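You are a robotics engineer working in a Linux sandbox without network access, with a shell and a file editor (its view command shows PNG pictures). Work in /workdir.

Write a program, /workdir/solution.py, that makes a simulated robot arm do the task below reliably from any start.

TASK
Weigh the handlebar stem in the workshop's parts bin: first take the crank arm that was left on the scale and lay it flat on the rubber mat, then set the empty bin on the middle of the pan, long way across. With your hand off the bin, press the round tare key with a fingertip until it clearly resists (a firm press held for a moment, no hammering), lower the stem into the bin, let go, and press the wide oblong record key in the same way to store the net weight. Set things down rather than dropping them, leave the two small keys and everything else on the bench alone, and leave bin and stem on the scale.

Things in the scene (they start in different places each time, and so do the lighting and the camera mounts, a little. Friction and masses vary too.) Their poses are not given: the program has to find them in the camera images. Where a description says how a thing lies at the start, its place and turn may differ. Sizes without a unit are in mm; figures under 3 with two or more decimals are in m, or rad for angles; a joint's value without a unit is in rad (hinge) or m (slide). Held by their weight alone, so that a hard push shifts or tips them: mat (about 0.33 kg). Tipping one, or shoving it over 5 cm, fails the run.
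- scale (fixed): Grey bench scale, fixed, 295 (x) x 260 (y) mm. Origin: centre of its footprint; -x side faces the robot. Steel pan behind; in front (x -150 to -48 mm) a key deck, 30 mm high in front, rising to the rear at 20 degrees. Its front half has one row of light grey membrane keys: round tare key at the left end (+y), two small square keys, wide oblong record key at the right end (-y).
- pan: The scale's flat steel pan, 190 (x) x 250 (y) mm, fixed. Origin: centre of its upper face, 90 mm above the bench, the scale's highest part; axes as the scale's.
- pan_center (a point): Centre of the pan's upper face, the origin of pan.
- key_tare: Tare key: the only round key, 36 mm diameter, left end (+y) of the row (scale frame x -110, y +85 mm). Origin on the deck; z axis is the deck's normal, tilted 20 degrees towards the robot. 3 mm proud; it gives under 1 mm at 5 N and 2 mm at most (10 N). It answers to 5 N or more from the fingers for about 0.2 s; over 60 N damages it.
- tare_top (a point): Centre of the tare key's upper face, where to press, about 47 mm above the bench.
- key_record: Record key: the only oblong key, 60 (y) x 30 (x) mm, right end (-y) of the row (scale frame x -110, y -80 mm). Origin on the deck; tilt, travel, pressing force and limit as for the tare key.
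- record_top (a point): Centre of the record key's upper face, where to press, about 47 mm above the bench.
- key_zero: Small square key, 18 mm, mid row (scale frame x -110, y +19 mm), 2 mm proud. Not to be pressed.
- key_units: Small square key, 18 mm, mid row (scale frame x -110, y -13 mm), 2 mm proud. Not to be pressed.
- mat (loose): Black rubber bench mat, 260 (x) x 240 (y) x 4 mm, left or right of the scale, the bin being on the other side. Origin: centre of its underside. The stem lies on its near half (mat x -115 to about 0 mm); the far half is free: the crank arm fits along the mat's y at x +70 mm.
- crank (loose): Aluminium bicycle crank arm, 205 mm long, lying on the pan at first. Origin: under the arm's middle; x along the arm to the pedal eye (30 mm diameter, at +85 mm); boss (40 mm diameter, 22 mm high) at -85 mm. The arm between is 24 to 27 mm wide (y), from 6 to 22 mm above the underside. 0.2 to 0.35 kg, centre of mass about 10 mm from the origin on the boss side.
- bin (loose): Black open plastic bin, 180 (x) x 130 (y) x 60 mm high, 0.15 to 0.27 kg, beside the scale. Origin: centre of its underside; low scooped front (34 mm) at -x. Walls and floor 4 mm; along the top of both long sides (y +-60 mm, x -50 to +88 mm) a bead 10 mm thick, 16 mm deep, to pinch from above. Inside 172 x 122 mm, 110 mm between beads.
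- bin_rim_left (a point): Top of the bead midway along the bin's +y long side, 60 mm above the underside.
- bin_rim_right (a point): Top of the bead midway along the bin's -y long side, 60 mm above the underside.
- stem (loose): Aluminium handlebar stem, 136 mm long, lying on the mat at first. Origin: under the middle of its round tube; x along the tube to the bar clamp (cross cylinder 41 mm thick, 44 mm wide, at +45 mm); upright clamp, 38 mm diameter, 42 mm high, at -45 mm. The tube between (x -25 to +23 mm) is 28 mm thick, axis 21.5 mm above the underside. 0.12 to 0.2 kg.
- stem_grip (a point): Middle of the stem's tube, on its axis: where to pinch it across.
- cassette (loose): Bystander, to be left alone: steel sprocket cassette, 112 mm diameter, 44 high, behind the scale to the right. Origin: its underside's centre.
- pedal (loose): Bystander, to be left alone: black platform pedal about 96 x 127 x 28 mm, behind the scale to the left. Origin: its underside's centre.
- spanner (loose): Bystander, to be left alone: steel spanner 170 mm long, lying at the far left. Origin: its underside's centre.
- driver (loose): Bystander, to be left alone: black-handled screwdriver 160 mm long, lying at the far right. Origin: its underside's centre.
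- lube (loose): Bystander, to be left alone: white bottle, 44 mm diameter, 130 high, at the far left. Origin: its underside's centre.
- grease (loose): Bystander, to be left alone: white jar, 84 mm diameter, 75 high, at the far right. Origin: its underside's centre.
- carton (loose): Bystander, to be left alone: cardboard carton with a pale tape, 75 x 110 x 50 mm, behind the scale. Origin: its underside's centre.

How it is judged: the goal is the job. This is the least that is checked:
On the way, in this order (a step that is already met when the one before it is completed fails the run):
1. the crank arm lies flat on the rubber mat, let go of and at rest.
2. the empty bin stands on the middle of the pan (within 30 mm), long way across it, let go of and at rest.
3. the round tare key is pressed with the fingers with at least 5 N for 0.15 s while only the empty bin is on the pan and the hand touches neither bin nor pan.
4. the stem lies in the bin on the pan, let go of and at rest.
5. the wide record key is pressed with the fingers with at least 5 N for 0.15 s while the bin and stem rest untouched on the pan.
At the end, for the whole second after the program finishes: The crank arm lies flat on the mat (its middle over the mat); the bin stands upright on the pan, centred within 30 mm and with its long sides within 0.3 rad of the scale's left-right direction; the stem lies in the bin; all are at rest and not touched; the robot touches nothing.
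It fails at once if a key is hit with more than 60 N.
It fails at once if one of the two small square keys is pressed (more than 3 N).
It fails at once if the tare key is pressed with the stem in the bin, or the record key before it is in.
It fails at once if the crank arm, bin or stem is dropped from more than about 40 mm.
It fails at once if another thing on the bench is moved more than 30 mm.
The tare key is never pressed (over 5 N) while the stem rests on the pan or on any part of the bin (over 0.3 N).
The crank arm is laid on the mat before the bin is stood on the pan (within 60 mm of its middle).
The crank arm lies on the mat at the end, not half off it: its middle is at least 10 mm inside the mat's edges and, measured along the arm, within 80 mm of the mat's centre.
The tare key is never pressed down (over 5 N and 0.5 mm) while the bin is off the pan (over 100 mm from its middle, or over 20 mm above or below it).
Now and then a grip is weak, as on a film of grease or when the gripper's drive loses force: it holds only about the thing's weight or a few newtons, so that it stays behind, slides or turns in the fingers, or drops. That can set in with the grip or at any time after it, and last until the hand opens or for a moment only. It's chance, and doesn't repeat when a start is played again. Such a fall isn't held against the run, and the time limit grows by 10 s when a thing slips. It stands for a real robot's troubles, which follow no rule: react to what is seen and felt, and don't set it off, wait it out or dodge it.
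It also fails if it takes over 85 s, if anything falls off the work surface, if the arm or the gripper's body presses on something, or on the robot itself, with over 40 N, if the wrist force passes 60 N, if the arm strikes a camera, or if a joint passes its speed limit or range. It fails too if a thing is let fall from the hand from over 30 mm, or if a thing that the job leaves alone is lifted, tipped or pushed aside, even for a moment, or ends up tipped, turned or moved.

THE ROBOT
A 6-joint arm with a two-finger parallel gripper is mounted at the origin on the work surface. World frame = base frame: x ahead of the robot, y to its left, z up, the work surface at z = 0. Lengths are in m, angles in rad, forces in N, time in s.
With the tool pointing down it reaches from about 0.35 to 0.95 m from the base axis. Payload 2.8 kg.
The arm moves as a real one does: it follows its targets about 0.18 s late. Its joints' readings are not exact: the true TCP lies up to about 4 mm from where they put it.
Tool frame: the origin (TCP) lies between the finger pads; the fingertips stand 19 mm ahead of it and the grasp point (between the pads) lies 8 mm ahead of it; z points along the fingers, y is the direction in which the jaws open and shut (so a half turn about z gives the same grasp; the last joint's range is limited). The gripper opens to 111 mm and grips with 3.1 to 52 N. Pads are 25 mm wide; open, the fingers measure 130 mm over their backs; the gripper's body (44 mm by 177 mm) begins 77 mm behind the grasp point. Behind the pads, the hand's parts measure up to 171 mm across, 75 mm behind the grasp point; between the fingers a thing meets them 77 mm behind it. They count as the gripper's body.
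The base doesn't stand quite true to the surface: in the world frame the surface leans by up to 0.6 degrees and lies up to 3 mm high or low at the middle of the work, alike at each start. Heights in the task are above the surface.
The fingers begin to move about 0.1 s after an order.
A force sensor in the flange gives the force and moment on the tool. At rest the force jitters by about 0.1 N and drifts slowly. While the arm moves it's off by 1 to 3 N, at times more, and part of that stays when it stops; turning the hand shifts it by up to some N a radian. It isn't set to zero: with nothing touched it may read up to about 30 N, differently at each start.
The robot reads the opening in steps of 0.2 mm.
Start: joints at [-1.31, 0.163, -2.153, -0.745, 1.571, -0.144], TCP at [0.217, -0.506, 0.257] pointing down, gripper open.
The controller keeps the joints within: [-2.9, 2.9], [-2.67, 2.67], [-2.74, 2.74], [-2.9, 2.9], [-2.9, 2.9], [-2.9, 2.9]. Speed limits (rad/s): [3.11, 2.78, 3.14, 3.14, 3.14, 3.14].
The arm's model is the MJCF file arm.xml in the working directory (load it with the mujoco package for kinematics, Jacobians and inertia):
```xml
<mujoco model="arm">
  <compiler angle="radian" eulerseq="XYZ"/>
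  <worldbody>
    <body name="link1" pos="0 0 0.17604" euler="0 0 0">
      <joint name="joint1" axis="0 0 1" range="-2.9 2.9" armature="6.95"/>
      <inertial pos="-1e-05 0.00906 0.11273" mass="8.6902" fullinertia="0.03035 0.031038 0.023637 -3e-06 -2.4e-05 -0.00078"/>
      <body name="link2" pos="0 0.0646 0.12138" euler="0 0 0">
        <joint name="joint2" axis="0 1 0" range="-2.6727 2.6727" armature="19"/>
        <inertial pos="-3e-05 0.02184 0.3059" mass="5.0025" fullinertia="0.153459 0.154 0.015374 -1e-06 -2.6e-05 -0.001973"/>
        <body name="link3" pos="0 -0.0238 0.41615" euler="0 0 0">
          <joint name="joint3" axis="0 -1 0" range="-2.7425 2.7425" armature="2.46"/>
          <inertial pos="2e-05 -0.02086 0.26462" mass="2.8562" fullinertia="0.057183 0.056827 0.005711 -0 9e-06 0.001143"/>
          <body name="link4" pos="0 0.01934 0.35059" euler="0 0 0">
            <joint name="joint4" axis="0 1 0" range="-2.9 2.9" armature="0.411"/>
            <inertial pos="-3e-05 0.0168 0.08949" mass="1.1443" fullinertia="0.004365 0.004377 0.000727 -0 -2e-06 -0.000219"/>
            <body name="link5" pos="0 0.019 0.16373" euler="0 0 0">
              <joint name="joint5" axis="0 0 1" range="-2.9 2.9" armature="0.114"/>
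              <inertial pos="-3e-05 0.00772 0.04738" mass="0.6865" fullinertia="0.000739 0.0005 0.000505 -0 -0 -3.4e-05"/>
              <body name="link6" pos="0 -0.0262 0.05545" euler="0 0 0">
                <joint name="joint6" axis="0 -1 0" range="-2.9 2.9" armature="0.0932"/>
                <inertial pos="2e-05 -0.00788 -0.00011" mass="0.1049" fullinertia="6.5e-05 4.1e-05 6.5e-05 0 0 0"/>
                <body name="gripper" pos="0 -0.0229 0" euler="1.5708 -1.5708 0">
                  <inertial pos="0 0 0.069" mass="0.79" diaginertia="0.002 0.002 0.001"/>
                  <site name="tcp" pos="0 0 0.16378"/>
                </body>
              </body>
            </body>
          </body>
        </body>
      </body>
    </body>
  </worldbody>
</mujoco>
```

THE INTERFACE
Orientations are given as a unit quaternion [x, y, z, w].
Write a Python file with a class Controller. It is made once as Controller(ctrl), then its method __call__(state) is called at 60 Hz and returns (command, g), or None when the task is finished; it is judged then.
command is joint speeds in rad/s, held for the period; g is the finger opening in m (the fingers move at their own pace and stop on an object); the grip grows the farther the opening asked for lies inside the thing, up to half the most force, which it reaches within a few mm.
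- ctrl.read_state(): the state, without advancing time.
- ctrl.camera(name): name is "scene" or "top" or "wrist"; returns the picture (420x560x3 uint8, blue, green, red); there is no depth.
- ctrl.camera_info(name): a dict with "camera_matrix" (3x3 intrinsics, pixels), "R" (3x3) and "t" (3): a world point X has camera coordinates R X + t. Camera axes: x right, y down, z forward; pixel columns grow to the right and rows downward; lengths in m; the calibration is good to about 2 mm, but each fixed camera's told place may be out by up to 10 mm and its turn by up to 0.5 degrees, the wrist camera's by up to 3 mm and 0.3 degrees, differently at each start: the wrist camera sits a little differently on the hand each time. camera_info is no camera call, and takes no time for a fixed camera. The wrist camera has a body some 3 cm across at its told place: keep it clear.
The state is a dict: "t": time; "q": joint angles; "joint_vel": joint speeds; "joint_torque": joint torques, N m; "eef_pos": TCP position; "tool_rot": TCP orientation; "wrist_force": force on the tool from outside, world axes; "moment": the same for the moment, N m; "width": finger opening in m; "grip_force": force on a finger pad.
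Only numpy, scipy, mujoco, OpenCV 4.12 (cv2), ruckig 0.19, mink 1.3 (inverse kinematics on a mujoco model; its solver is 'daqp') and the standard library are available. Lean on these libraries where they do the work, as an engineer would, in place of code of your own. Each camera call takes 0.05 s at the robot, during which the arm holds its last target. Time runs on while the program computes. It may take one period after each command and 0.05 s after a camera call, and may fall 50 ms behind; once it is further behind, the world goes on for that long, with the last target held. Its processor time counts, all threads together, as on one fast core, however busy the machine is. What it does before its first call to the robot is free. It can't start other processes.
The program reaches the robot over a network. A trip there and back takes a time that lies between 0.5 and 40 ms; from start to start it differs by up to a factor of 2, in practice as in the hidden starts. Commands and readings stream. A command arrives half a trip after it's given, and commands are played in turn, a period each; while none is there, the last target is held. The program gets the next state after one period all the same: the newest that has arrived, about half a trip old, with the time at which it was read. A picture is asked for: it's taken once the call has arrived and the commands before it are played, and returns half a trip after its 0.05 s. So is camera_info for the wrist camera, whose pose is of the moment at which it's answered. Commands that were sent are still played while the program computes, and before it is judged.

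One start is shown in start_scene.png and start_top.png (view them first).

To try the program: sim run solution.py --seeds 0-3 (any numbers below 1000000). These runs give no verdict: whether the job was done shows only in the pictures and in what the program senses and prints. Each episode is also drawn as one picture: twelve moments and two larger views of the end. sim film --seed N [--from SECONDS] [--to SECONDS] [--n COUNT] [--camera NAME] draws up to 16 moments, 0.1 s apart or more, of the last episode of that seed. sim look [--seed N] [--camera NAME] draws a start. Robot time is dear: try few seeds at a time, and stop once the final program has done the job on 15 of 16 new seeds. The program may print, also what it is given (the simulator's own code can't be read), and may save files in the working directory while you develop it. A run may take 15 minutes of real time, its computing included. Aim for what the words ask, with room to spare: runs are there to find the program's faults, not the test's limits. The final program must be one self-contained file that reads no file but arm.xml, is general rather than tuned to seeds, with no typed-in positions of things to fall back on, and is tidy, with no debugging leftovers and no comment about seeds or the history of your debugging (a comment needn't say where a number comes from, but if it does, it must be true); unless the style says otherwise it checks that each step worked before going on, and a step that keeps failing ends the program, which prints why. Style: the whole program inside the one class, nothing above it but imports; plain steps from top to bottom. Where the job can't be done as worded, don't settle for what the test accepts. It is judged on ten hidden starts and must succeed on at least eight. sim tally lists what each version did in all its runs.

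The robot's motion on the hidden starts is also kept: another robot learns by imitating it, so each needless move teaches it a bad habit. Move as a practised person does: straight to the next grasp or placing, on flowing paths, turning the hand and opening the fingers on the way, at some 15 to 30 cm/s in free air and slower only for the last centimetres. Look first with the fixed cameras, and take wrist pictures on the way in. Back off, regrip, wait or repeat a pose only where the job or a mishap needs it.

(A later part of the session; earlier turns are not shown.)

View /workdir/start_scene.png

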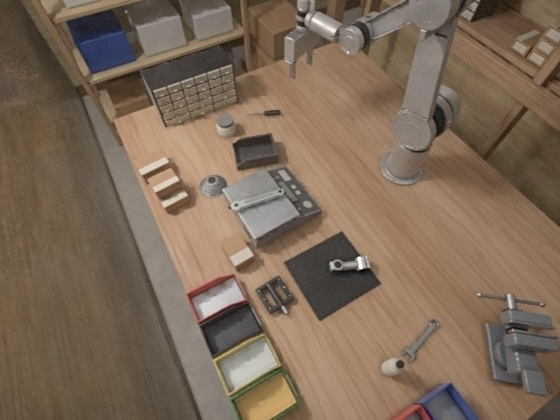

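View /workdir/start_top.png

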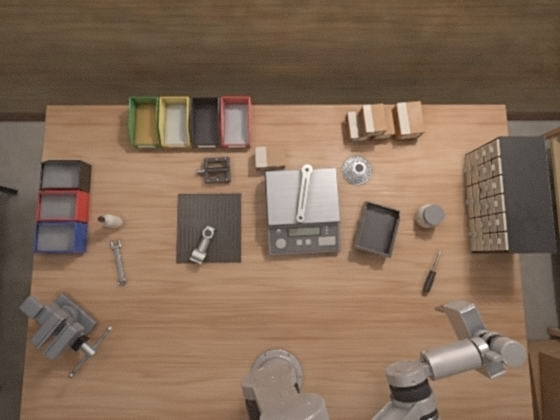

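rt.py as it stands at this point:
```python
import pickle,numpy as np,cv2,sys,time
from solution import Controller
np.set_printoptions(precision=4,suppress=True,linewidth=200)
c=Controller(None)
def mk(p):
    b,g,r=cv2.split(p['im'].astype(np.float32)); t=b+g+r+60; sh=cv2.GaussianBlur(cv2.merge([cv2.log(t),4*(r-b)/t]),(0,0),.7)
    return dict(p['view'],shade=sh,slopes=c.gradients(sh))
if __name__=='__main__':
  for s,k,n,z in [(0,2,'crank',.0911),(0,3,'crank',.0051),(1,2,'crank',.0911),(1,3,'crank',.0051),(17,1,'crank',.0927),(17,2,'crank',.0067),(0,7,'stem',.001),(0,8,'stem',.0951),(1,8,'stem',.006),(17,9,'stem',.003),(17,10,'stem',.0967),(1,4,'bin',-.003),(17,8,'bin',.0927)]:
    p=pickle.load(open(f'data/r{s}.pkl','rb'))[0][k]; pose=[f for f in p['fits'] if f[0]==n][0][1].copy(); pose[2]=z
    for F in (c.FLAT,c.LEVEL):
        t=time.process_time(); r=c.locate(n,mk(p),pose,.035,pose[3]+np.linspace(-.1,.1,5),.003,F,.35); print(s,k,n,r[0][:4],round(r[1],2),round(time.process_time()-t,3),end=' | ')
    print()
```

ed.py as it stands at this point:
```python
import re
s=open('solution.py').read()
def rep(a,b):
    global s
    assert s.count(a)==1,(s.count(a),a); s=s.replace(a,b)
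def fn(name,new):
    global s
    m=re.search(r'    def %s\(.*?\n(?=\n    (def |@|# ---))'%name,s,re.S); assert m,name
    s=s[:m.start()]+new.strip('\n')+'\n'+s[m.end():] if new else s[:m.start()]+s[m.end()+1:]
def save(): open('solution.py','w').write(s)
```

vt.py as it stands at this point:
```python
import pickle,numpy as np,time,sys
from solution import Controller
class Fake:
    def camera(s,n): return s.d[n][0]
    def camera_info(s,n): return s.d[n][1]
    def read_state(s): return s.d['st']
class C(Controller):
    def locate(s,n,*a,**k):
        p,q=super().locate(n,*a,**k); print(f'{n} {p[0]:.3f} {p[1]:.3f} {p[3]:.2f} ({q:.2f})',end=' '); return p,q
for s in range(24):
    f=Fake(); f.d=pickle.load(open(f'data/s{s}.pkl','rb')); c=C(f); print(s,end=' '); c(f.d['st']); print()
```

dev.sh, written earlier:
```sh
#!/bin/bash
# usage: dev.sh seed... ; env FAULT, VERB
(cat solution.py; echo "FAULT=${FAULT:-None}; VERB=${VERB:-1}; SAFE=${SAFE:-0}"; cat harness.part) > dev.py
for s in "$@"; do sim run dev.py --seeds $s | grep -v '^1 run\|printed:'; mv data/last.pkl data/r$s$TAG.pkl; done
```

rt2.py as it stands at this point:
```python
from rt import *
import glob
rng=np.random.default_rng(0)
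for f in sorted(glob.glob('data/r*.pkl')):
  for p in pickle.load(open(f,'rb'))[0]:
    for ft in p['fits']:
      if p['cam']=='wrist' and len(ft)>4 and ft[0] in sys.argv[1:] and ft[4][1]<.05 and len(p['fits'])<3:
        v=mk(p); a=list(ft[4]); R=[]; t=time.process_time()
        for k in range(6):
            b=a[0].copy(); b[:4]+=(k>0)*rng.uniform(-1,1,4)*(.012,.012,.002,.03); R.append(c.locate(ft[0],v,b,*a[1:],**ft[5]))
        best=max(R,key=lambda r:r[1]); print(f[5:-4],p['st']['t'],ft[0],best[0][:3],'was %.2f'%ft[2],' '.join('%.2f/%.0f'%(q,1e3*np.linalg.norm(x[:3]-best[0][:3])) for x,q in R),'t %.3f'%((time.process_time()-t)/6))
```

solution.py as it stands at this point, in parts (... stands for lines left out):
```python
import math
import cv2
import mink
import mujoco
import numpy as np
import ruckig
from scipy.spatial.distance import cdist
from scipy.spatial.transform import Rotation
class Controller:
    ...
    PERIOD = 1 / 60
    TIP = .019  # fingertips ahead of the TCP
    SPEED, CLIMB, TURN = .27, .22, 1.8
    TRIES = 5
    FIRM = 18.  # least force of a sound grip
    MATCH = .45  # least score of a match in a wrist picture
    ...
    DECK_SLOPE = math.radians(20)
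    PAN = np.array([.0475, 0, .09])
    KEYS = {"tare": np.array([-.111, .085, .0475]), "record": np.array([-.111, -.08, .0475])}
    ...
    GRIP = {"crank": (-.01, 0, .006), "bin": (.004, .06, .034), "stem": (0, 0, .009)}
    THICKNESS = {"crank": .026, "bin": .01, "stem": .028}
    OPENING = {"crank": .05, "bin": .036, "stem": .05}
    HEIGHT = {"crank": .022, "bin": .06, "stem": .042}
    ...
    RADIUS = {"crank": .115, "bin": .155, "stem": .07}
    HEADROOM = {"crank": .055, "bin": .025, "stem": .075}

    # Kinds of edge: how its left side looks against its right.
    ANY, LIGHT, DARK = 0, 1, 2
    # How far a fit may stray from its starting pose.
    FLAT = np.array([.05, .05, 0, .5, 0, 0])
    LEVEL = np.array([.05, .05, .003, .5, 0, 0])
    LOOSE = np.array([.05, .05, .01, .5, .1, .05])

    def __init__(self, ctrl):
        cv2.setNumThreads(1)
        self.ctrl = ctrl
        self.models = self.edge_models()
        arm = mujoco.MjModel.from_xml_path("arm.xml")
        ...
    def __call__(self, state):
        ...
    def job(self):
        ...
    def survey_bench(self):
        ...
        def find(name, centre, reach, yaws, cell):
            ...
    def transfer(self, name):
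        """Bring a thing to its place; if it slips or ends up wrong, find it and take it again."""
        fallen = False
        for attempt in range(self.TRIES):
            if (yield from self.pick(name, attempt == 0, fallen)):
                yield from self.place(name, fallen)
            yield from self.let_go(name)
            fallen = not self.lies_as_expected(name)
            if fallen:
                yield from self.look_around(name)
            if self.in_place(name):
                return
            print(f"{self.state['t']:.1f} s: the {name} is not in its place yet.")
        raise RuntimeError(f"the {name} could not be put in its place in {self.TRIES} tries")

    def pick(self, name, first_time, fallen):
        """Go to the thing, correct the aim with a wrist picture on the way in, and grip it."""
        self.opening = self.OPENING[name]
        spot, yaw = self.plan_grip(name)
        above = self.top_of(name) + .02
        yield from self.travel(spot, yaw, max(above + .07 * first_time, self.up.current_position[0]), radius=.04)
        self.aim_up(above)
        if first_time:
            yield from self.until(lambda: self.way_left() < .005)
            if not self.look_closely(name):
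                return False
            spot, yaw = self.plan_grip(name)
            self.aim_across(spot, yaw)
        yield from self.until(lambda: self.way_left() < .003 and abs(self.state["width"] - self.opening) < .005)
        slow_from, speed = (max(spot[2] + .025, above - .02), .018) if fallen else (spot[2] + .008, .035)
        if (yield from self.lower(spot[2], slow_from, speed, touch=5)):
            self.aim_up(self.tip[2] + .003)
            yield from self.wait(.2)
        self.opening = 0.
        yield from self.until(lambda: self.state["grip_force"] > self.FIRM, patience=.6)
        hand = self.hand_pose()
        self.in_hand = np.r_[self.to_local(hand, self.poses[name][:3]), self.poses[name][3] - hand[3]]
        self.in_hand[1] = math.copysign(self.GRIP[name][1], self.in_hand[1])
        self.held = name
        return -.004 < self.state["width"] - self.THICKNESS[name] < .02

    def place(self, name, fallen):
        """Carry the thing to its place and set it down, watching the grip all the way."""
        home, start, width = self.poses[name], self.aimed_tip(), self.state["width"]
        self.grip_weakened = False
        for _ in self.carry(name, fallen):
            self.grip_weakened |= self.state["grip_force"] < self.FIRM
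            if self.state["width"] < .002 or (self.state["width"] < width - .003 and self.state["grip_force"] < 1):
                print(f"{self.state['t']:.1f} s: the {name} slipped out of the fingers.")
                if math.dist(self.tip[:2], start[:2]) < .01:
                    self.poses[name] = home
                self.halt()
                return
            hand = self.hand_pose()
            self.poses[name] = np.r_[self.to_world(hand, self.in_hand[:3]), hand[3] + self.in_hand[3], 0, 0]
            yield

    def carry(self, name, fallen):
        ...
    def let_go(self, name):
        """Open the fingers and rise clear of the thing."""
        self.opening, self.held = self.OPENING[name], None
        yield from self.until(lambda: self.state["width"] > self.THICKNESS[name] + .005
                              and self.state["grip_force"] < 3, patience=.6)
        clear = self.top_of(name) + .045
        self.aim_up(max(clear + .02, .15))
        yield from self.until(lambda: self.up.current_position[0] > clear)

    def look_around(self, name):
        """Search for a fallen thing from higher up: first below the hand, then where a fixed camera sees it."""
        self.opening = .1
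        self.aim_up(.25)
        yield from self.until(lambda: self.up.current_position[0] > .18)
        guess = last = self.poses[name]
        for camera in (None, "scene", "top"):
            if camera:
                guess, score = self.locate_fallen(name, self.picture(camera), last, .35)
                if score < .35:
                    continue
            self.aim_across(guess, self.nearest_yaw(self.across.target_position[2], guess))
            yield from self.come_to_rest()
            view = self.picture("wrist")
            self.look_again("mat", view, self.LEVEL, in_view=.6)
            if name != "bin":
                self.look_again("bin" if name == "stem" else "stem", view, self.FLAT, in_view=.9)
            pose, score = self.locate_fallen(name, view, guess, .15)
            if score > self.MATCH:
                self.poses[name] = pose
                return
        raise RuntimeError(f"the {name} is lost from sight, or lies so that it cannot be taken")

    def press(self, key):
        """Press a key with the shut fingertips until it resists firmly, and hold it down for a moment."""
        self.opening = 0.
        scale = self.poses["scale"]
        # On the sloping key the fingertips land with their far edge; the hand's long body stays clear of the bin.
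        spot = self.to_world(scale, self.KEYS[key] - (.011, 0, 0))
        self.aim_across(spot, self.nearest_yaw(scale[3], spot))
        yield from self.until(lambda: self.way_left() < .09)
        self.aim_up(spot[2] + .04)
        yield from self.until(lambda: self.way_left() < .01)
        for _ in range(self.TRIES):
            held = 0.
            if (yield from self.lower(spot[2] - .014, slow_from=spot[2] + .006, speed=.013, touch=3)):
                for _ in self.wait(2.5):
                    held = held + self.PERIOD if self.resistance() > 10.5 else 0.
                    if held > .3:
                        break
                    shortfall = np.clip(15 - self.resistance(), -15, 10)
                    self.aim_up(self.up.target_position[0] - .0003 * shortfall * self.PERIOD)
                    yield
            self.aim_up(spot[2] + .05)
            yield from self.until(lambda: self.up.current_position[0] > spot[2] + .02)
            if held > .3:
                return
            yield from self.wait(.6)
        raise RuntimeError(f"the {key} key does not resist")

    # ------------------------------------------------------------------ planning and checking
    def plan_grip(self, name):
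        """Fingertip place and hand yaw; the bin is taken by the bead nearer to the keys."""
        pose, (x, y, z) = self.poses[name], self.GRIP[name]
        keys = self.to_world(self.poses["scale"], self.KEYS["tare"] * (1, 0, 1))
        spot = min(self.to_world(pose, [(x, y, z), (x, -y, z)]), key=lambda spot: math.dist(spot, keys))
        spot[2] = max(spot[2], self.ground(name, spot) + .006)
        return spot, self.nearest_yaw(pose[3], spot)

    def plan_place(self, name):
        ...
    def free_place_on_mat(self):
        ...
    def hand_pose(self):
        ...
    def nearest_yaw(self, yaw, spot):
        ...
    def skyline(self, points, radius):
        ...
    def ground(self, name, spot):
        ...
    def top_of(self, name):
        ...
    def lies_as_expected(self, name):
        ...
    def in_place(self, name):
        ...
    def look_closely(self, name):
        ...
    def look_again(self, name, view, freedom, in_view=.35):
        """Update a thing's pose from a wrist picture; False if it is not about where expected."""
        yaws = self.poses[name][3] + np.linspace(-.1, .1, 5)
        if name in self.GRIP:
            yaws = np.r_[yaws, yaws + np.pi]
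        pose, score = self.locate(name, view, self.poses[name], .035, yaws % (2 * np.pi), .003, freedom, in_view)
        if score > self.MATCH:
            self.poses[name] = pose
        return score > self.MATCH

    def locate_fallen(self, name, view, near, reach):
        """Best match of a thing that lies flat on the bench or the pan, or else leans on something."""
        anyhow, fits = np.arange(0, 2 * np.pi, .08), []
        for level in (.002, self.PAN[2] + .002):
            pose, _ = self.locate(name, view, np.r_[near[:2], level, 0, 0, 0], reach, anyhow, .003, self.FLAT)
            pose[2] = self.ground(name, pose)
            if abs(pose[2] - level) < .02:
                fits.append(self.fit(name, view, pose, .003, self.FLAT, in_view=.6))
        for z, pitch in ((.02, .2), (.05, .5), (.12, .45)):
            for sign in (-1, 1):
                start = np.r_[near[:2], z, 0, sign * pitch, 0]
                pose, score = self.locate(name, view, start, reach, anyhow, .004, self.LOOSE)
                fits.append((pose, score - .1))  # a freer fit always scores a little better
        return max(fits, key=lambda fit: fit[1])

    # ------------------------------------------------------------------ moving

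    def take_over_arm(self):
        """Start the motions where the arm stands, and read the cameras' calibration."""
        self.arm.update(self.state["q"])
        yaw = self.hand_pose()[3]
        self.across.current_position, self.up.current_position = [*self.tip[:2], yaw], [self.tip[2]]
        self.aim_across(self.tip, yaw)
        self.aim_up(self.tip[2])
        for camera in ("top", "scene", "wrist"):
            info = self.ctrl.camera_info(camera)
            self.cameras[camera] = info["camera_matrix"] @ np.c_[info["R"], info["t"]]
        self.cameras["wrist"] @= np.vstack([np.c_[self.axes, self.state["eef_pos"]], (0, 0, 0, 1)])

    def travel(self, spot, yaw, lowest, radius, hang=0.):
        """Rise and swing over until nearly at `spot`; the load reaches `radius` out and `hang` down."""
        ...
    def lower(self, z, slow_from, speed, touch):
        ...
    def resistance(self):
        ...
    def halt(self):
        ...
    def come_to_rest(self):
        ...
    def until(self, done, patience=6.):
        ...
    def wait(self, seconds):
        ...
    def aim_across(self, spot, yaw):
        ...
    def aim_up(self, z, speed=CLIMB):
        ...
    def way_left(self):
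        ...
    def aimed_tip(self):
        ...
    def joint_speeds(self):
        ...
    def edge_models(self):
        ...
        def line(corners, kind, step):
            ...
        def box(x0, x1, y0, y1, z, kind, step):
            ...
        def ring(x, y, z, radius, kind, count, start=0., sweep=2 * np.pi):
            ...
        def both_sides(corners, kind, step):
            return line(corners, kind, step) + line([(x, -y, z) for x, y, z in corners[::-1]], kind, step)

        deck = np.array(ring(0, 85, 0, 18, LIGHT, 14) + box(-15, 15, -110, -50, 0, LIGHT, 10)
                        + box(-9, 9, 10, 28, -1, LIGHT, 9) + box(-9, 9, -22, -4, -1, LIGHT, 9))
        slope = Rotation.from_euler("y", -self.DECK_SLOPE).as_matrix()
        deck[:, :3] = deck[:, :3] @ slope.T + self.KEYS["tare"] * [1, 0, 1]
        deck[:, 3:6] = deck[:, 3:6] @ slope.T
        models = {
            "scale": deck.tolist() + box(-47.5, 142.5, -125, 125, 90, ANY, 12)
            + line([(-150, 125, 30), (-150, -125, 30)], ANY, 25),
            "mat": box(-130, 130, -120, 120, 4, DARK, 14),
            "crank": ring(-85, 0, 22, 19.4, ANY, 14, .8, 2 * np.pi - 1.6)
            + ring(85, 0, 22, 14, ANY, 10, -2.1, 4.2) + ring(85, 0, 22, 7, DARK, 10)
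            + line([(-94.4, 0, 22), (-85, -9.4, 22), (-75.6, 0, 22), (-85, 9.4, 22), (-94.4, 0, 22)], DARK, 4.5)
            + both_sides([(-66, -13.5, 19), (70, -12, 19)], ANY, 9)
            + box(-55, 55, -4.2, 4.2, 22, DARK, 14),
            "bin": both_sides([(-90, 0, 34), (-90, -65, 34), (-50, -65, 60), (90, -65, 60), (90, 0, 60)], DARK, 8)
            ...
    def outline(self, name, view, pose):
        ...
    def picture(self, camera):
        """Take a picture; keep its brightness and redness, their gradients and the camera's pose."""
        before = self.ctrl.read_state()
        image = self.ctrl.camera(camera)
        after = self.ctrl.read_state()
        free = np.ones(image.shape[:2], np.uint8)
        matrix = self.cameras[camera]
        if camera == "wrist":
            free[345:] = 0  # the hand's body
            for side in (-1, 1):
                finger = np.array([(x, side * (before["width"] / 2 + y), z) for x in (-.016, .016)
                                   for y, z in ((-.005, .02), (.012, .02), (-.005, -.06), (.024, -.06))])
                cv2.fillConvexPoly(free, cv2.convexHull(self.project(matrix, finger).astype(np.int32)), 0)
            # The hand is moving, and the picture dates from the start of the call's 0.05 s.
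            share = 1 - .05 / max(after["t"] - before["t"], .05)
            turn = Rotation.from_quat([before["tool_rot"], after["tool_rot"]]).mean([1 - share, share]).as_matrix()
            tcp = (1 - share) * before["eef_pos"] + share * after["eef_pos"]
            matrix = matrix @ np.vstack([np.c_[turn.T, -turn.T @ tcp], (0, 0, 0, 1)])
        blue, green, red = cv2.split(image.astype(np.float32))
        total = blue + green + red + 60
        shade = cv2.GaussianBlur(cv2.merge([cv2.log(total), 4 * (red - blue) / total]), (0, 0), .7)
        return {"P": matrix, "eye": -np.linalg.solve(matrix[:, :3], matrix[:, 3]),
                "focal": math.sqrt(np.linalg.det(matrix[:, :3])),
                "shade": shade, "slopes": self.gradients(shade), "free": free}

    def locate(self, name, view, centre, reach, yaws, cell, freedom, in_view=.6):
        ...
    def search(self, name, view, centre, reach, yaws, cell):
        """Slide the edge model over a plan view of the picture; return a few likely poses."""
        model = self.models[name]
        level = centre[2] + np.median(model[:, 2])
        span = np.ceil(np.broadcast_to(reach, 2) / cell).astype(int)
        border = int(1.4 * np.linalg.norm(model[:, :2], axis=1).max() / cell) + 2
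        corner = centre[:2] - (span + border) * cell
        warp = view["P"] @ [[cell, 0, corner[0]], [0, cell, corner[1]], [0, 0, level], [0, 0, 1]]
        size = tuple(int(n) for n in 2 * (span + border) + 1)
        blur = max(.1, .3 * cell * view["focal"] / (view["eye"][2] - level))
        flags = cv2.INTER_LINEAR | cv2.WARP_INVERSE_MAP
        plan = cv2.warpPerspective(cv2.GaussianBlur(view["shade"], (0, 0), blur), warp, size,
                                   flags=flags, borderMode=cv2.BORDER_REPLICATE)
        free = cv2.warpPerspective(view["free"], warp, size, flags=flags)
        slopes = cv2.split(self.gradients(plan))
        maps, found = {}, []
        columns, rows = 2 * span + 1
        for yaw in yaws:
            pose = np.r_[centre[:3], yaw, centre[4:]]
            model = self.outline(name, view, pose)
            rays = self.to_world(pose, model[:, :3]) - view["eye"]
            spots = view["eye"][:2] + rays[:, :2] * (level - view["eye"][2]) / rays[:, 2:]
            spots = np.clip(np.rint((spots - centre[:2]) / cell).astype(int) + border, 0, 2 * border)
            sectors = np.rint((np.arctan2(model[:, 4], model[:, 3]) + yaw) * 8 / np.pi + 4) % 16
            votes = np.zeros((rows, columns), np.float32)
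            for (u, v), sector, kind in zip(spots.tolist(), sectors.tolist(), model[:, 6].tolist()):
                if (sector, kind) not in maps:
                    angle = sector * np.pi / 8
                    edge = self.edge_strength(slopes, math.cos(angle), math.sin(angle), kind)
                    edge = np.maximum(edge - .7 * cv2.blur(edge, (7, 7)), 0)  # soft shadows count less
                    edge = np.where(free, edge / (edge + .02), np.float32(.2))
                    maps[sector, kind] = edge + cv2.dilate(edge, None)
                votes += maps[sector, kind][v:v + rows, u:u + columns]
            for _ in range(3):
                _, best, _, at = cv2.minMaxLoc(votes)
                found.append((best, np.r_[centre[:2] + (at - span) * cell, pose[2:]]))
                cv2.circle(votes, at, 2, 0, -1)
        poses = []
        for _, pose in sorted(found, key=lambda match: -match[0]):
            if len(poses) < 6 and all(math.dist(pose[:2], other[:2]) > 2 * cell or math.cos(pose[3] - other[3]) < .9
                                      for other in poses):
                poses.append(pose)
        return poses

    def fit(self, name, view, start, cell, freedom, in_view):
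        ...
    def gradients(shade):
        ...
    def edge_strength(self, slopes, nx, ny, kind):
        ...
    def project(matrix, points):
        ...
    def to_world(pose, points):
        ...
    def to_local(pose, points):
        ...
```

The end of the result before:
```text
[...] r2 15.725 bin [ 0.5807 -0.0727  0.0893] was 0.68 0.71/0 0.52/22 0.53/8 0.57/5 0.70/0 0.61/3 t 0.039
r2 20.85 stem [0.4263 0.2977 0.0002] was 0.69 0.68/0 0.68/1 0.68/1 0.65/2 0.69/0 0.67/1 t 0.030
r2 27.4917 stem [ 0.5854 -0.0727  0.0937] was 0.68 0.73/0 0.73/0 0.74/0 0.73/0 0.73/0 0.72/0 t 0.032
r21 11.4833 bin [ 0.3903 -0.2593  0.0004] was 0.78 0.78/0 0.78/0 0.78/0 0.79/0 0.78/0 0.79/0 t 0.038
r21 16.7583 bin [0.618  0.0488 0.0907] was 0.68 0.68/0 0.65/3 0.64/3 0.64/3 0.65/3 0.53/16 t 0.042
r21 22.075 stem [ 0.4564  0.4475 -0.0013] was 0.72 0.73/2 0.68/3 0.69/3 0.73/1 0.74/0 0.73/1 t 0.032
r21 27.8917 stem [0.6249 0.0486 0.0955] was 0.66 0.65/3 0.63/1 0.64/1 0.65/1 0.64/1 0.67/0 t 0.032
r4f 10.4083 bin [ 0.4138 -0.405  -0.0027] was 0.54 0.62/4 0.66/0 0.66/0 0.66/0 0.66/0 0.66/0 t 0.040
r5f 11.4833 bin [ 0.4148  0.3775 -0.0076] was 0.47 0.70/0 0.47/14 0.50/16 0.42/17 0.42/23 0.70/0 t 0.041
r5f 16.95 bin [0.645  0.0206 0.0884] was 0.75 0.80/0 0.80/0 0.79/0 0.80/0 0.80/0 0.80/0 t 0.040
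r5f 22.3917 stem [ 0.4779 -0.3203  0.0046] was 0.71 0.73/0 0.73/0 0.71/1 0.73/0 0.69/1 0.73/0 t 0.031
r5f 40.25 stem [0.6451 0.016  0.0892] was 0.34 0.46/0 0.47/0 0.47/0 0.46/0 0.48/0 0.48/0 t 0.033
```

```bash
cd /workdir; export OMP_NUM_THREADS=1; cat > rt3.py <<'E'
from rt import *
import glob
src=open('solution.py').read(); D=[]
for f in sorted(glob.glob('data/r*.pkl')):
  for p in pickle.load(open(f,'rb'))[0]:
    for ft in p['fits']:
      if p['cam']=='wrist' and len(ft)>4 and ft[0]=='bin' and len(p['fits'])<2: D.append((mk(p),ft))
V={'base':([],.003,.035),'fine':([],.002,.024),'nodil':([("edge + cv2.dilate(edge, None)","edge")],.003,.03),
'sat':([("edge / (edge + .02), np.float32(.2)","edge / (edge + .05), np.float32(.12)")],.003,.03),
'hid':([("np.float32(.2)","np.float32(.35)")],.003,.03),
'red':([("4 * (red - blue)","8 * (red - blue)")],.003,.03),
'finehid':([("np.float32(.2)","np.float32(.35)")],.002,.024),
'redfine':([("4 * (red - blue)","8 * (red - blue)")],.002,.024),
'more':([("len(poses) < 6","len(poses) < 12")],.003,.03)}
res={}
for k,(rs,cell,reach) in V.items():
    s=src
    for a,b in rs: assert a in s; s=s.replace(a,b)
    g={}; exec(s,g); c=g['Controller'](None); rng=np.random.default_rng(0); out=[]; t=time.process_time()
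    for v,ft in D:
        if k.startswith('red'): v=dict(v,shade=v['shade']*np.float32([1,2])); v['slopes']=c.gradients(v['shade'])
        a=ft[4]; R=[]
        for i in range(8):
            b=a[0].copy(); b[:4]+=(i>0)*rng.uniform(-1,1,4)*(.008,.008,.002,.03); R.append(np.r_[c.locate('bin',v,b,reach,a[2],cell,c.LEVEL,.35)])
        out.append(R)
    res[k]=(np.array(out),(time.process_time()-t)/8/len(D))
A=np.concatenate([r[0] for r in res.values()],1); B=A[np.arange(len(A)),A[:,:,6].argmax(1)]
for k,(r,t) in res.items(): print(k.ljust(8),(np.linalg.norm(r[:,:,:3]-B[:,None,:3],axis=2)>.005).sum(1),round(t,3))
E
python rt3.py
```

```text
base     [1 0 0 0 0 7 0 3 0 2 1 4 0] 0.035
fine     [3 0 0 0 0 7 0 3 0 1 0 7 0] 0.036
nodil    [2 0 0 0 0 6 0 3 0 0 0 5 0] 0.036
sat      [2 0 0 0 0 7 0 3 0 1 1 2 0] 0.036
hid      [1 0 0 0 0 7 0 3 0 1 0 2 0] 0.036
red      [1 0 0 0 0 7 0 3 0 2 0 0 0] 0.037
finehid  [1 0 0 0 0 7 0 1 0 0 0 8 0] 0.039
redfine  [3 0 0 0 0 7 0 5 0 2 0 0 0] 0.038
more     [1 0 0 0 0 7 0 3 0 2 1 2 0] 0.046
```

```bash
cd /workdir; python - <<'E'
from ed import *
rep("4 * (red - blue)","7 * (red - blue)"); rep("np.float32(.2)","np.float32(.3)"); rep("self.poses[name], .035, yaws","self.poses[name], .03, yaws")
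rep('''        yield from self.travel(spot, yaw, max(above + .07 * first_time, self.up.current_position[0]), radius=.04)
''','''        overview = above + first_time * (.105 if name == "bin" else .07)
        yield from self.travel(spot, yaw, max(overview, self.up.current_position[0]), radius=.04)
''')
rep('''        above = self.top_of(name) + .02
''','''        above = max(self.top_of(name), fallen * self.skyline(spot[None], .04)[0]) + .02
''')
rep('''        clear = self.top_of(name) + .045
        self.aim_up(max(clear + .02, .15))''','''        clear = self.top_of(name) + (.06 if name == "stem" else .045)
        self.aim_up(max(clear + .015, .15))''')
rep('''            hand = self.hand_pose()
            self.poses[name] = np.r_[self.to_world(hand, self.in_hand[:3]), hand[3] + self.in_hand[3], 0, 0]
''','''            if self.state["grip_force"] > 1:
                hand = self.hand_pose()
                self.poses[name] = np.r_[self.to_world(hand, self.in_hand[:3]), hand[3] + self.in_hand[3], 0, 0]
''')
rep("if math.dist(self.tip[:2], start[:2]) < .01:","if math.dist(self.poses[name][:2], home[:2]) < .015:")
rep('home, start, width = self.poses[name], self.aimed_tip(), self.state["width"]','home, width = self.poses[name], self.state["width"]')
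fn('look_around','''
    def look_around(self, name):
        """Search for a fallen thing from higher up. A crank found standing on its edge is pushed over first."""
        for _ in range(self.TRIES):
            self.opening = .1
            self.aim_up(.29)
            yield from self.until(lambda: self.up.current_position[0] > .18)
            last, yaw, finds = self.poses[name], self.across.target_position[2], []
            for ahead in (.03, -.13, .17):
                spot = last[:2] + ahead * np.array([math.cos(yaw), math.sin(yaw)])
                self.aim_across(spot * max(1., .43 / np.linalg.norm(spot)), self.nearest_yaw(yaw, spot))
                yield from self.come_to_rest()
                view = self.picture("wrist")
                self.look_again("mat", view, self.LEVEL, in_view=.6)
                if name != "bin":
                    self.look_again("bin" if name == "stem" else "stem", view, self.FLAT, in_view=.9)
                # Other bins stand at the bench's edges, so ours is only sought close to where it fell.
                near, reach = (last, .16) if name == "bin" else (spot, .22)
                finds += self.locate_fallen(name, view, near, reach)
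                pose, score, shape = max(finds, key=lambda find: find[1])
                if score > self.MATCH + .07:
                    break
            if score < self.MATCH - .03:
                raise RuntimeError(f"the {name} is lost from sight, or lies so that it cannot be taken")
            self.poses[name] = pose
            if shape == name:
                return
            yield from self.push_over(pose)
        raise RuntimeError("the crank stays on its edge")

    def push_over(self, pose):
        """Stroke across and up the face of the crank on its edge, so that it tips onto its underside."""
        print(f"{self.state['t']:.1f} s: the crank stands on its edge.")
        self.opening = 0.
        start, end = self.to_world(pose, [(0, .025, .013), (0, -.014, .04)])
        yaw, above = self.nearest_yaw(pose[3], start), max(self.skyline(start[None], .02)[0], pose[2] + .04)
        yield from self.travel(start, yaw, above + .07, radius=.04)
        yield from self.until(lambda: self.way_left() < .003 and self.state["width"] < .02)
        if (yield from self.lower(start[2], slow_from=above, speed=.025, touch=5)):
            raise RuntimeError("there is no room to push the crank over")
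        for spot in np.linspace(start, end, 50):
            self.aim_across(spot, yaw)
            self.aim_up(start[2] + (end[2] - start[2]) * math.dist(self.aimed_tip()[:2], start[:2]) / .039)
            yield
        yield from self.wait(.15)
''')
fn('locate_fallen','''
    def locate_fallen(self, name, view, near, reach):
        """Matches (pose, score, shape) of a thing that lies on the bench or the pan, or else leans on something."""
        anyhow, finds = np.arange(0, 2 * np.pi, .08), []
        bench, pan = self.poses["scale"][2] + np.array([0, self.PAN[2]])
        for shape in (name, "crank on edge") if name == "crank" else (name,):
            for level in (bench, pan):
                pose, _ = self.locate(shape, view, np.r_[near[:2], level, 0, 0, 0], reach, anyhow, .003, self.LEVEL)
                pose[2] = self.ground(name, pose)
                if abs(pose[2] - level) < .02:
                    finds.append((*self.fit(shape, view, pose, .003, self.FLAT, in_view=.8), shape))
            if any(score > .62 for _, score, _ in finds):
                return finds
        slants = [(bench, pitch, 0) for pitch in (-.5, -.2, .2, .5)]
        if name == "stem":
            slants += [(pan, pitch, 0) for pitch in (-.55, -.3, .3, .55)]
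        if name == "bin":
            slants += [(bench, pitch, roll) for pitch in (-.35, 0, .35) for roll in (-.6, -.3, .3, .6)]
        half_size = {"crank": (.1, 0), "bin": (.09, .065), "stem": (.06, 0)}[name]
        for level, *tilt in slants:
            start = np.r_[near[:2], level + np.abs(np.sin(tilt)) @ half_size, 0, tilt]
            pose, score = self.locate(name, view, start, reach, anyhow, .004, self.LOOSE, in_view=.8)
            if pose[2] > self.ground(name, pose) - .005:
                finds.append((pose, score - .08, name))  # a freer fit always scores a little better
        return finds
''')
rep("pose, score, shape = max(finds, key=lambda find: find[1])","pose, score, shape = max(finds, key=lambda find: find[1], default=(last, 0., name))")
rep('''            "bin": both_sides''','''            "crank on edge": both_sides([(-62, -8, 27), (62, -8, 27)], ANY, 10)
            + box(70, 101, -14, 8, 27, ANY, 7) + box(-101, -70, -14, 8, 27, ANY, 7),
            "bin": both_sides''')
rep(".01, .5, .1, .05])",".01, .5, .1, .1])")
rep('''        spot = min(self.to_world(pose, [(x, y, z), (x, -y, z)]), key=lambda spot: math.dist(spot, keys))
''','''        spots = self.to_world(pose, [(x, y, z), (x, -y, z)])
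        walled_in = self.skyline(spots, .028) > self.top_of(name) + .01
        spot = spots[np.argmin(np.linalg.norm(spots - keys, axis=1) + walled_in)]
''')
rep("the bin is taken by the bead nearer to the keys.","the bin is taken by the bead nearer to the keys, if there is room.")
save()
E
sed -i 's/if VERB or q<.5:/if (VERB and a[1] is not None and (np.max(a[1])<.05 or (q>.44 and s.state["t"]>1))) or (q<.55 and (np.max(a[1])<.05 or s.state["t"]<1)):/' harness.part
python vt.py | grep -o '^[0-9]* \|bin.*' | paste - -
export VERB=1; f(){ TAG=f FAULT="$2" ./dev.sh $1; }; f 3 "(1,1.0)"; f 4 "(2,1.3)"
```

```text
0 	bin 0.489 -0.370 3.32 (0.59) crank 0.568 0.052 3.58 (0.81) stem 0.432 0.417 2.85 (0.65) 
1 	bin 0.424 0.400 6.17 (0.47) crank 0.669 0.114 2.74 (0.66) stem 0.538 -0.247 0.60 (0.67) 
2 	bin 0.429 -0.314 2.78 (0.53) crank 0.594 -0.069 3.60 (0.73) stem 0.434 0.309 4.13 (0.50) 
3 	bin 0.391 0.434 2.87 (0.50) crank 0.645 0.053 2.92 (0.76) stem 0.553 -0.314 2.29 (0.67) 
4 	bin 0.415 -0.386 6.04 (0.53) crank 0.624 -0.061 3.59 (0.74) stem 0.541 0.277 3.42 (0.70) 
5 	bin 0.418 0.365 5.89 (0.50) crank 0.656 0.033 3.01 (0.73) stem 0.479 -0.320 1.62 (0.59) 
6 	bin 0.452 -0.358 3.00 (0.52) crank 0.630 0.002 2.58 (0.69) stem 0.463 0.393 3.25 (0.62) 
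7 	bin 0.487 0.293 0.25 (0.45) crank 0.628 0.023 3.58 (0.77) stem 0.572 -0.274 1.91 (0.70) 
8 	bin 0.414 -0.384 3.01 (0.45) crank 0.579 -0.108 2.82 (0.81) stem 0.489 0.308 4.82 (0.72) 
9 	bin 0.483 0.389 3.47 (0.47) crank 0.644 0.034 2.84 (0.65) stem 0.492 -0.357 2.27 (0.56) 
10 	bin 0.455 -0.352 3.42 (0.55) crank 0.640 0.029 2.81 (0.71) stem 0.584 0.323 1.24 (0.72) 
11 	bin 0.549 -0.392 2.85 (0.46) crank 0.578 -0.107 3.35 (0.72) stem 0.472 0.261 3.75 (0.71) 
12 	bin 0.416 0.461 2.82 (0.57) crank 0.593 -0.039 3.01 (0.77) stem 0.482 -0.325 2.64 (0.65) 
13 	bin 0.447 0.434 5.87 (0.50) crank 0.611 -0.123 3.06 (0.75) stem 0.402 -0.430 2.82 (0.65) 
14 	bin 0.436 0.422 3.32 (0.59) crank 0.602 0.048 2.91 (0.70) stem 0.472 -0.398 3.27 (0.70) 
15 	bin 0.406 -0.360 6.18 (0.55) crank 0.655 -0.009 3.04 (0.69) stem 0.463 0.351 2.86 (0.59) 
16 	bin 0.417 0.328 3.43 (0.51) crank 0.651 -0.108 3.22 (0.77) stem 0.465 -0.464 3.60 (0.64) 
17 	bin 0.476 -0.331 3.24 (0.52) crank 0.595 -0.011 3.10 (0.80) stem 0.511 0.363 3.06 (0.65) 
18 	bin 0.514 0.382 3.25 (0.47) crank 0.629 -0.020 3.47 (0.72) stem 0.468 -0.383 1.61 (0.71) 
19 	bin 0.388 0.398 3.18 (0.53) crank 0.659 -0.044 3.06 (0.84) stem 0.487 -0.425 2.26 (0.56) 
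20 	bin 0.472 0.262 3.53 (0.50) crank 0.611 -0.063 3.41 (0.74) stem 0.448 -0.438 3.14 (0.56) 
21 	bin 0.399 -0.248 2.84 (0.51) crank 0.619 0.072 2.99 (0.68) stem 0.469 0.463 3.02 (0.48) 
22 	bin 0.418 0.252 3.42 (0.50) crank 0.614 -0.006 3.06 (0.78) stem 0.444 -0.346 3.05 (0.67) 
23 	bin 0.386 -0.369 6.06 (0.54) crank 0.605 -0.017 3.07 (0.81) stem 0.543 0.384 3.14 (0.67) 
seed 3: ran (61.63 s, 4.47 s of it while the program computed)
  peaks (forces smoothed over 0.04 s; joint_speed as a share of its limit): {'wrist_N': 20.6, 'joint_speed': 0.62}
      0.00 top bin [ 0.3874  0.4344  0.      6.0007  0.     -0.    ] 0.50 d=[-112.4  -32.4    0. ]
      3.27 wrist scale [ 0.5953  0.0511  0.0017 -0.0102  0.     -0.    ] 0.84 d=[0.6 5.5 1.7]
      3.27 wrist crank [ 0.6456  0.058   0.0917  2.9138  0.     -0.    ] 0.79 d=[-0.2 -0.6 -0. ]
      4.58 lower -> False tip-z 3.5 w 0.0499
    6.6 s: the crank slipped out of the fingers.
      8.67 wrist mat [ 0.5339 -0.2917  0.0001  0.0161  0.      0.    ] 0.64 d=[-1.   4.5 -1.6]
      8.67 wrist stem [ 0.5533 -0.3031  0.0057  2.3218  0.      0.    ] 0.32 d=[-1.   5.4  0. ]
      8.67 wrist crank on edge [ 0.5743 -0.0993  0.0963 -0.0106 -0.      0.    ] 0.61 d=[ 1.1 -0.7  4.6]
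      8.67 wrist crank [ 0.49   -0.1587  0.0082  3.1012  0.1227  0.1919] 0.54 d=[-83.2 -60.1 -13.4]
      10.32 wrist mat [ 0.51   -0.2636  0.0001  6.2551  0.      0.    ] 0.27 d=[-23.9  28.1  -0. ]
      10.32 wrist stem [ 0.5543 -0.3085  0.0057  2.2951  0.      0.    ] 0.00 d=[0. 0. 0.]
      10.32 wrist crank on edge [ 0.5308  0.0303 -0.0001  4.6989 -0.      0.    ] 0.53 d=[-37.  -31.1  -1.8]
      10.32 wrist crank on edge [ 0.7515  0.0469  0.0922  1.5771 -0.     -0.    ] 0.47 d=[183.8 -14.4   0.4]
      12.59 wrist mat [ 0.5329 -0.2931  0.0004  0.0186  0.      0.    ] 0.84 d=[-1.  -1.3  0.3]
      12.59 wrist stem [ 0.55   -0.3033  0.0057  2.3014  0.      0.    ] 0.76 d=[-4.4  5.2 -0. ]
      12.59 wrist crank on edge [ 0.4807 -0.1774 -0.0019  6.238  -0.     -0.    ] 0.60 d=[-97.3  61.1  -3.6]
      12.59 wrist crank on edge [ 0.5204 -0.1883  0.0927  3.0876 -0.     -0.    ] 0.47 d=[-57.6  50.2   0.9]
      12.59 wrist crank [ 0.4864 -0.1607  0.0062  3.1164  0.004   0.1454] 0.53 d=[-91.6  77.8 -15.5]
      12.59 wrist crank [ 0.491  -0.165   0.0168  3.07    0.1563  0.1951] 0.57 d=[-87.   73.5  -4.8]
    12.6 s: the crank stands on its edge.
      16.48 lower -> False tip-z 3.8 w 0.0004
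      18.94 wrist mat [ 0.533  -0.2951  0.001   0.0202 -0.     -0.    ] 0.80 d=[ 0.  -2.   0.6]
      18.94 wrist stem [ 0.5493 -0.3043  0.0057  2.3043  0.      0.    ] 0.67 d=[-0.7 -1.   0. ]
      18.94 wrist crank [ 0.4885 -0.1593 -0.0048  3.1587  0.      0.    ] 0.51 d=[-25.2  21.3  -6.6]
      18.94 wrist crank on edge [ 0.5126 -0.1804  0.0033 -0.0078  0.     -0.    ] 0.52 d=[-1.1  0.2  1.6]
      18.94 wrist crank on edge [ 0.5366 -0.1643  0.0927  3.1391 -0.     -0.    ] 0.46 d=[22.9 16.3  1. ]
      18.94 wrist crank [ 0.4907 -0.1637  0.0071  3.153   0.1206  0.2124] 0.54 d=[-23.   17.  -14.5]
    18.9 s: the crank stands on its edge.
      22.32 lower -> False tip-z 3.6 w 0.0004
      24.78 wrist mat [ 0.5334 -0.2997  0.001   0.0171 -0.     -0.    ] 0.85 d=[ 0.4 -4.6  0. ]
      24.78 wrist stem [ 0.5497 -0.309   0.0057  2.3032  0.      0.    ] 0.60 d=[ 0.4 -4.7  0. ]
      24.78 wrist crank on edge [ 0.5474 -0.1829  0.0905 -0.0096 -0.      0.    ] 0.53 d=[ 4.4 -2.2 -1.2]
      24.78 wrist crank [ 0.4931 -0.1674  0.0048  3.1513  0.0851  0.2081] 0.55 d=[-49.8  13.3 -16.8]
      26.62 wrist mat [ 0.5342 -0.2985  0.0015  0.0174 -0.     -0.    ] 0.81 d=[0.8 1.1 0.5]
      26.62 wrist stem [ 0.551  -0.3081  0.0057  2.2981  0.      0.    ] 0.52 d=[1.3 0.9 0. ]
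      26.62 wrist crank [ 0.4919 -0.1622  0.0007  3.1502  0.      0.    ] 0.56 d=[108.9  17.2  -1. ]
      26.62 wrist crank on edge [ 0.4342  0.0286  0.0037  4.6983  0.     -0.    ] 0.53 d=[ 51.2 208.    1.9]
      26.62 wrist crank on edge [ 0.5249 -0.16    0.0932  0.0245  0.      0.    ] 0.49 d=[141.9  19.4   1.4]
      26.62 wrist crank [ 0.489  -0.1658  0.0198  3.1505 -0.3021  0.1702] 0.47 d=[106.1  13.6 -29.9]
      26.62 wrist crank [ 0.4919 -0.1641  0.0001  3.1504  0.0227  0.1016] 0.58 d=[108.9  15.2 -21.5]
      26.62 wrist crank [ 0.4926 -0.1655  0.0069  3.1496  0.1568  0.1736] 0.58 d=[109.6  13.8 -14.7]
    26.6 s: the crank is not in its place yet.
      31.73 lower -> False tip-z 3.6 w 0.0499
      36.21 lower -> True tip-z 11.1 w 0.0261
      36.86 wrist crank [ 0.4494 -0.3065  0.0078  1.5851  0.     -0.    ] 0.60 d=[-0.2 -1.1  2.4]
      39.83 wrist bin [ 0.3927  0.4465  0.0015  2.8762  0.     -0.    ] 0.71 d=[ 5.4  7.  -0.3]
      41.06 lower -> False tip-z 4.0 w 0.0359
      44.01 lower -> True tip-z 19.0 w 0.0099
      44.67 wrist bin [ 0.6418  0.0517  0.0907  1.5679  0.     -0.    ] 0.65 d=[ 1.7 -2.  -1.1]
      47.65 lower -> True tip-z 10.6 w 0.0004
      50.48 wrist mat [ 0.5331 -0.2987  0.0026  0.0191 -0.     -0.    ] 0.88 d=[-1.1 -0.1  1.1]
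      50.48 wrist stem [ 0.549  -0.3077  0.0066  2.2974 -0.      0.    ] 0.73 d=[-1.9  0.4  0. ]
      51.60 lower -> False tip-z 3.9 w 0.0499
      55.45 lower -> True tip-z 13.7 w 0.0276
      56.23 wrist stem [ 0.6409  0.0513  0.0961  1.5701  0.     -0.    ] 0.70 d=[-1.6 -0.3  0.4]
      59.05 lower -> True tip-z 12.6 w 0.0004
    Done: the stem's net weight is recorded.
seed 3 drawn, picture: /workdir/pics/film_41_3.png
seed 4: ran (42.16 s, 1.89 s of it while the program computed)
  peaks (forces smoothed over 0.04 s; joint_speed as a share of its limit): {'wrist_N': 17.04, 'joint_speed': 0.56}
      0.00 top mat [ 0.5293  0.2452 -0.     -0.0884 -0.      0.    ] 0.46 d=[-36.9 319.4   0. ]
      0.00 top bin [ 0.4151 -0.386  -0.      6.0358 -0.     -0.    ] 0.52 d=[-42.6 106.1   0. ]
      2.92 wrist scale [ 0.5741 -0.0814 -0.0008  6.2747  0.      0.    ] 0.71 d=[ 7.9 -7.2 -0.8]
      2.92 wrist crank [ 0.6306 -0.0668  0.0892  3.6002  0.     -0.    ] 0.71 d=[-1.3  0.9 -0. ]
      4.24 lower -> False tip-z 3.6 w 0.0499
      7.56 lower -> True tip-z 11.8 w 0.0256
      8.18 wrist crank [ 0.5272  0.1875  0.003   3.0632  0.     -0.    ] 0.89 d=[ 2.1 -0.6 -0.2]
      10.53 wrist bin [ 0.414  -0.4038 -0.0012  2.879  -0.     -0.    ] 0.67 d=[-12.7  -8.8  -0.4]
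      11.81 lower -> False tip-z 3.8 w 0.0359
    14.2 s: the bin slipped out of the fingers.
      16.57 wrist mat [ 0.5334  0.2376 -0.0008  6.2066 -0.      0.    ] 0.00 d=[0. 0. 0.]
      16.57 wrist bin [ 0.4814 -0.279   0.0126  2.3323  0.0111 -0.3501] 0.49 d=[ 7.9 21.9 -4.5]
      16.57 wrist bin [ 0.4841 -0.2758  0.0282  2.3306  0.0007 -0.4894] 0.68 d=[10.6 25.1 -7.8]
      16.57 wrist bin [ 0.4839 -0.2758  0.0278  2.3309  0.0017 -0.4847] 0.69 d=[10.4 25.   9.4]
      16.57 wrist bin [ 0.4897 -0.278   0.0467  2.3353  0.1076 -0.5683] 0.44 d=[ 16.2  22.8 -20. ]
      16.57 wrist bin [ 0.4841 -0.2759  0.0283  2.3298  0.0072 -0.4862] 0.69 d=[ 10.7  24.9 -21. ]
    16.6 s: the bin is not in its place yet.
      21.32 lower -> False tip-z 3.7 w 0.0359
      25.82 lower -> False tip-z 3.9 w 0.0099
      26.37 wrist bin [ 0.6313 -0.0795  0.1015  1.5602 -0.     -0.    ] 0.71 d=[ 9.2  2.1 12.2]
      29.12 lower -> True tip-z 14.1 w 0.0004
      31.35 wrist mat [ 0.5395  0.2371 -0.0048  6.2062 -0.     -0.    ] 0.90 d=[ 6.1 -0.5 -4. ]
      31.35 wrist stem [ 0.543   0.2717 -0.0008  3.4165 -0.      0.    ] 0.76 d=[-1.1  2.3  0. ]
      32.52 lower -> False tip-z 3.6 w 0.0499
      36.31 lower -> True tip-z 14.6 w 0.0276
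      37.09 wrist stem [ 0.6345 -0.079   0.0927  4.7021 -0.      0.    ] 0.77 d=[ 2.3  0.6 -0.5]
      39.71 lower -> True tip-z 16.5 w 0.0004
    Done: the stem's net weight is recorded.
seed 4 drawn, picture: /workdir/pics/film_42_4.png
```

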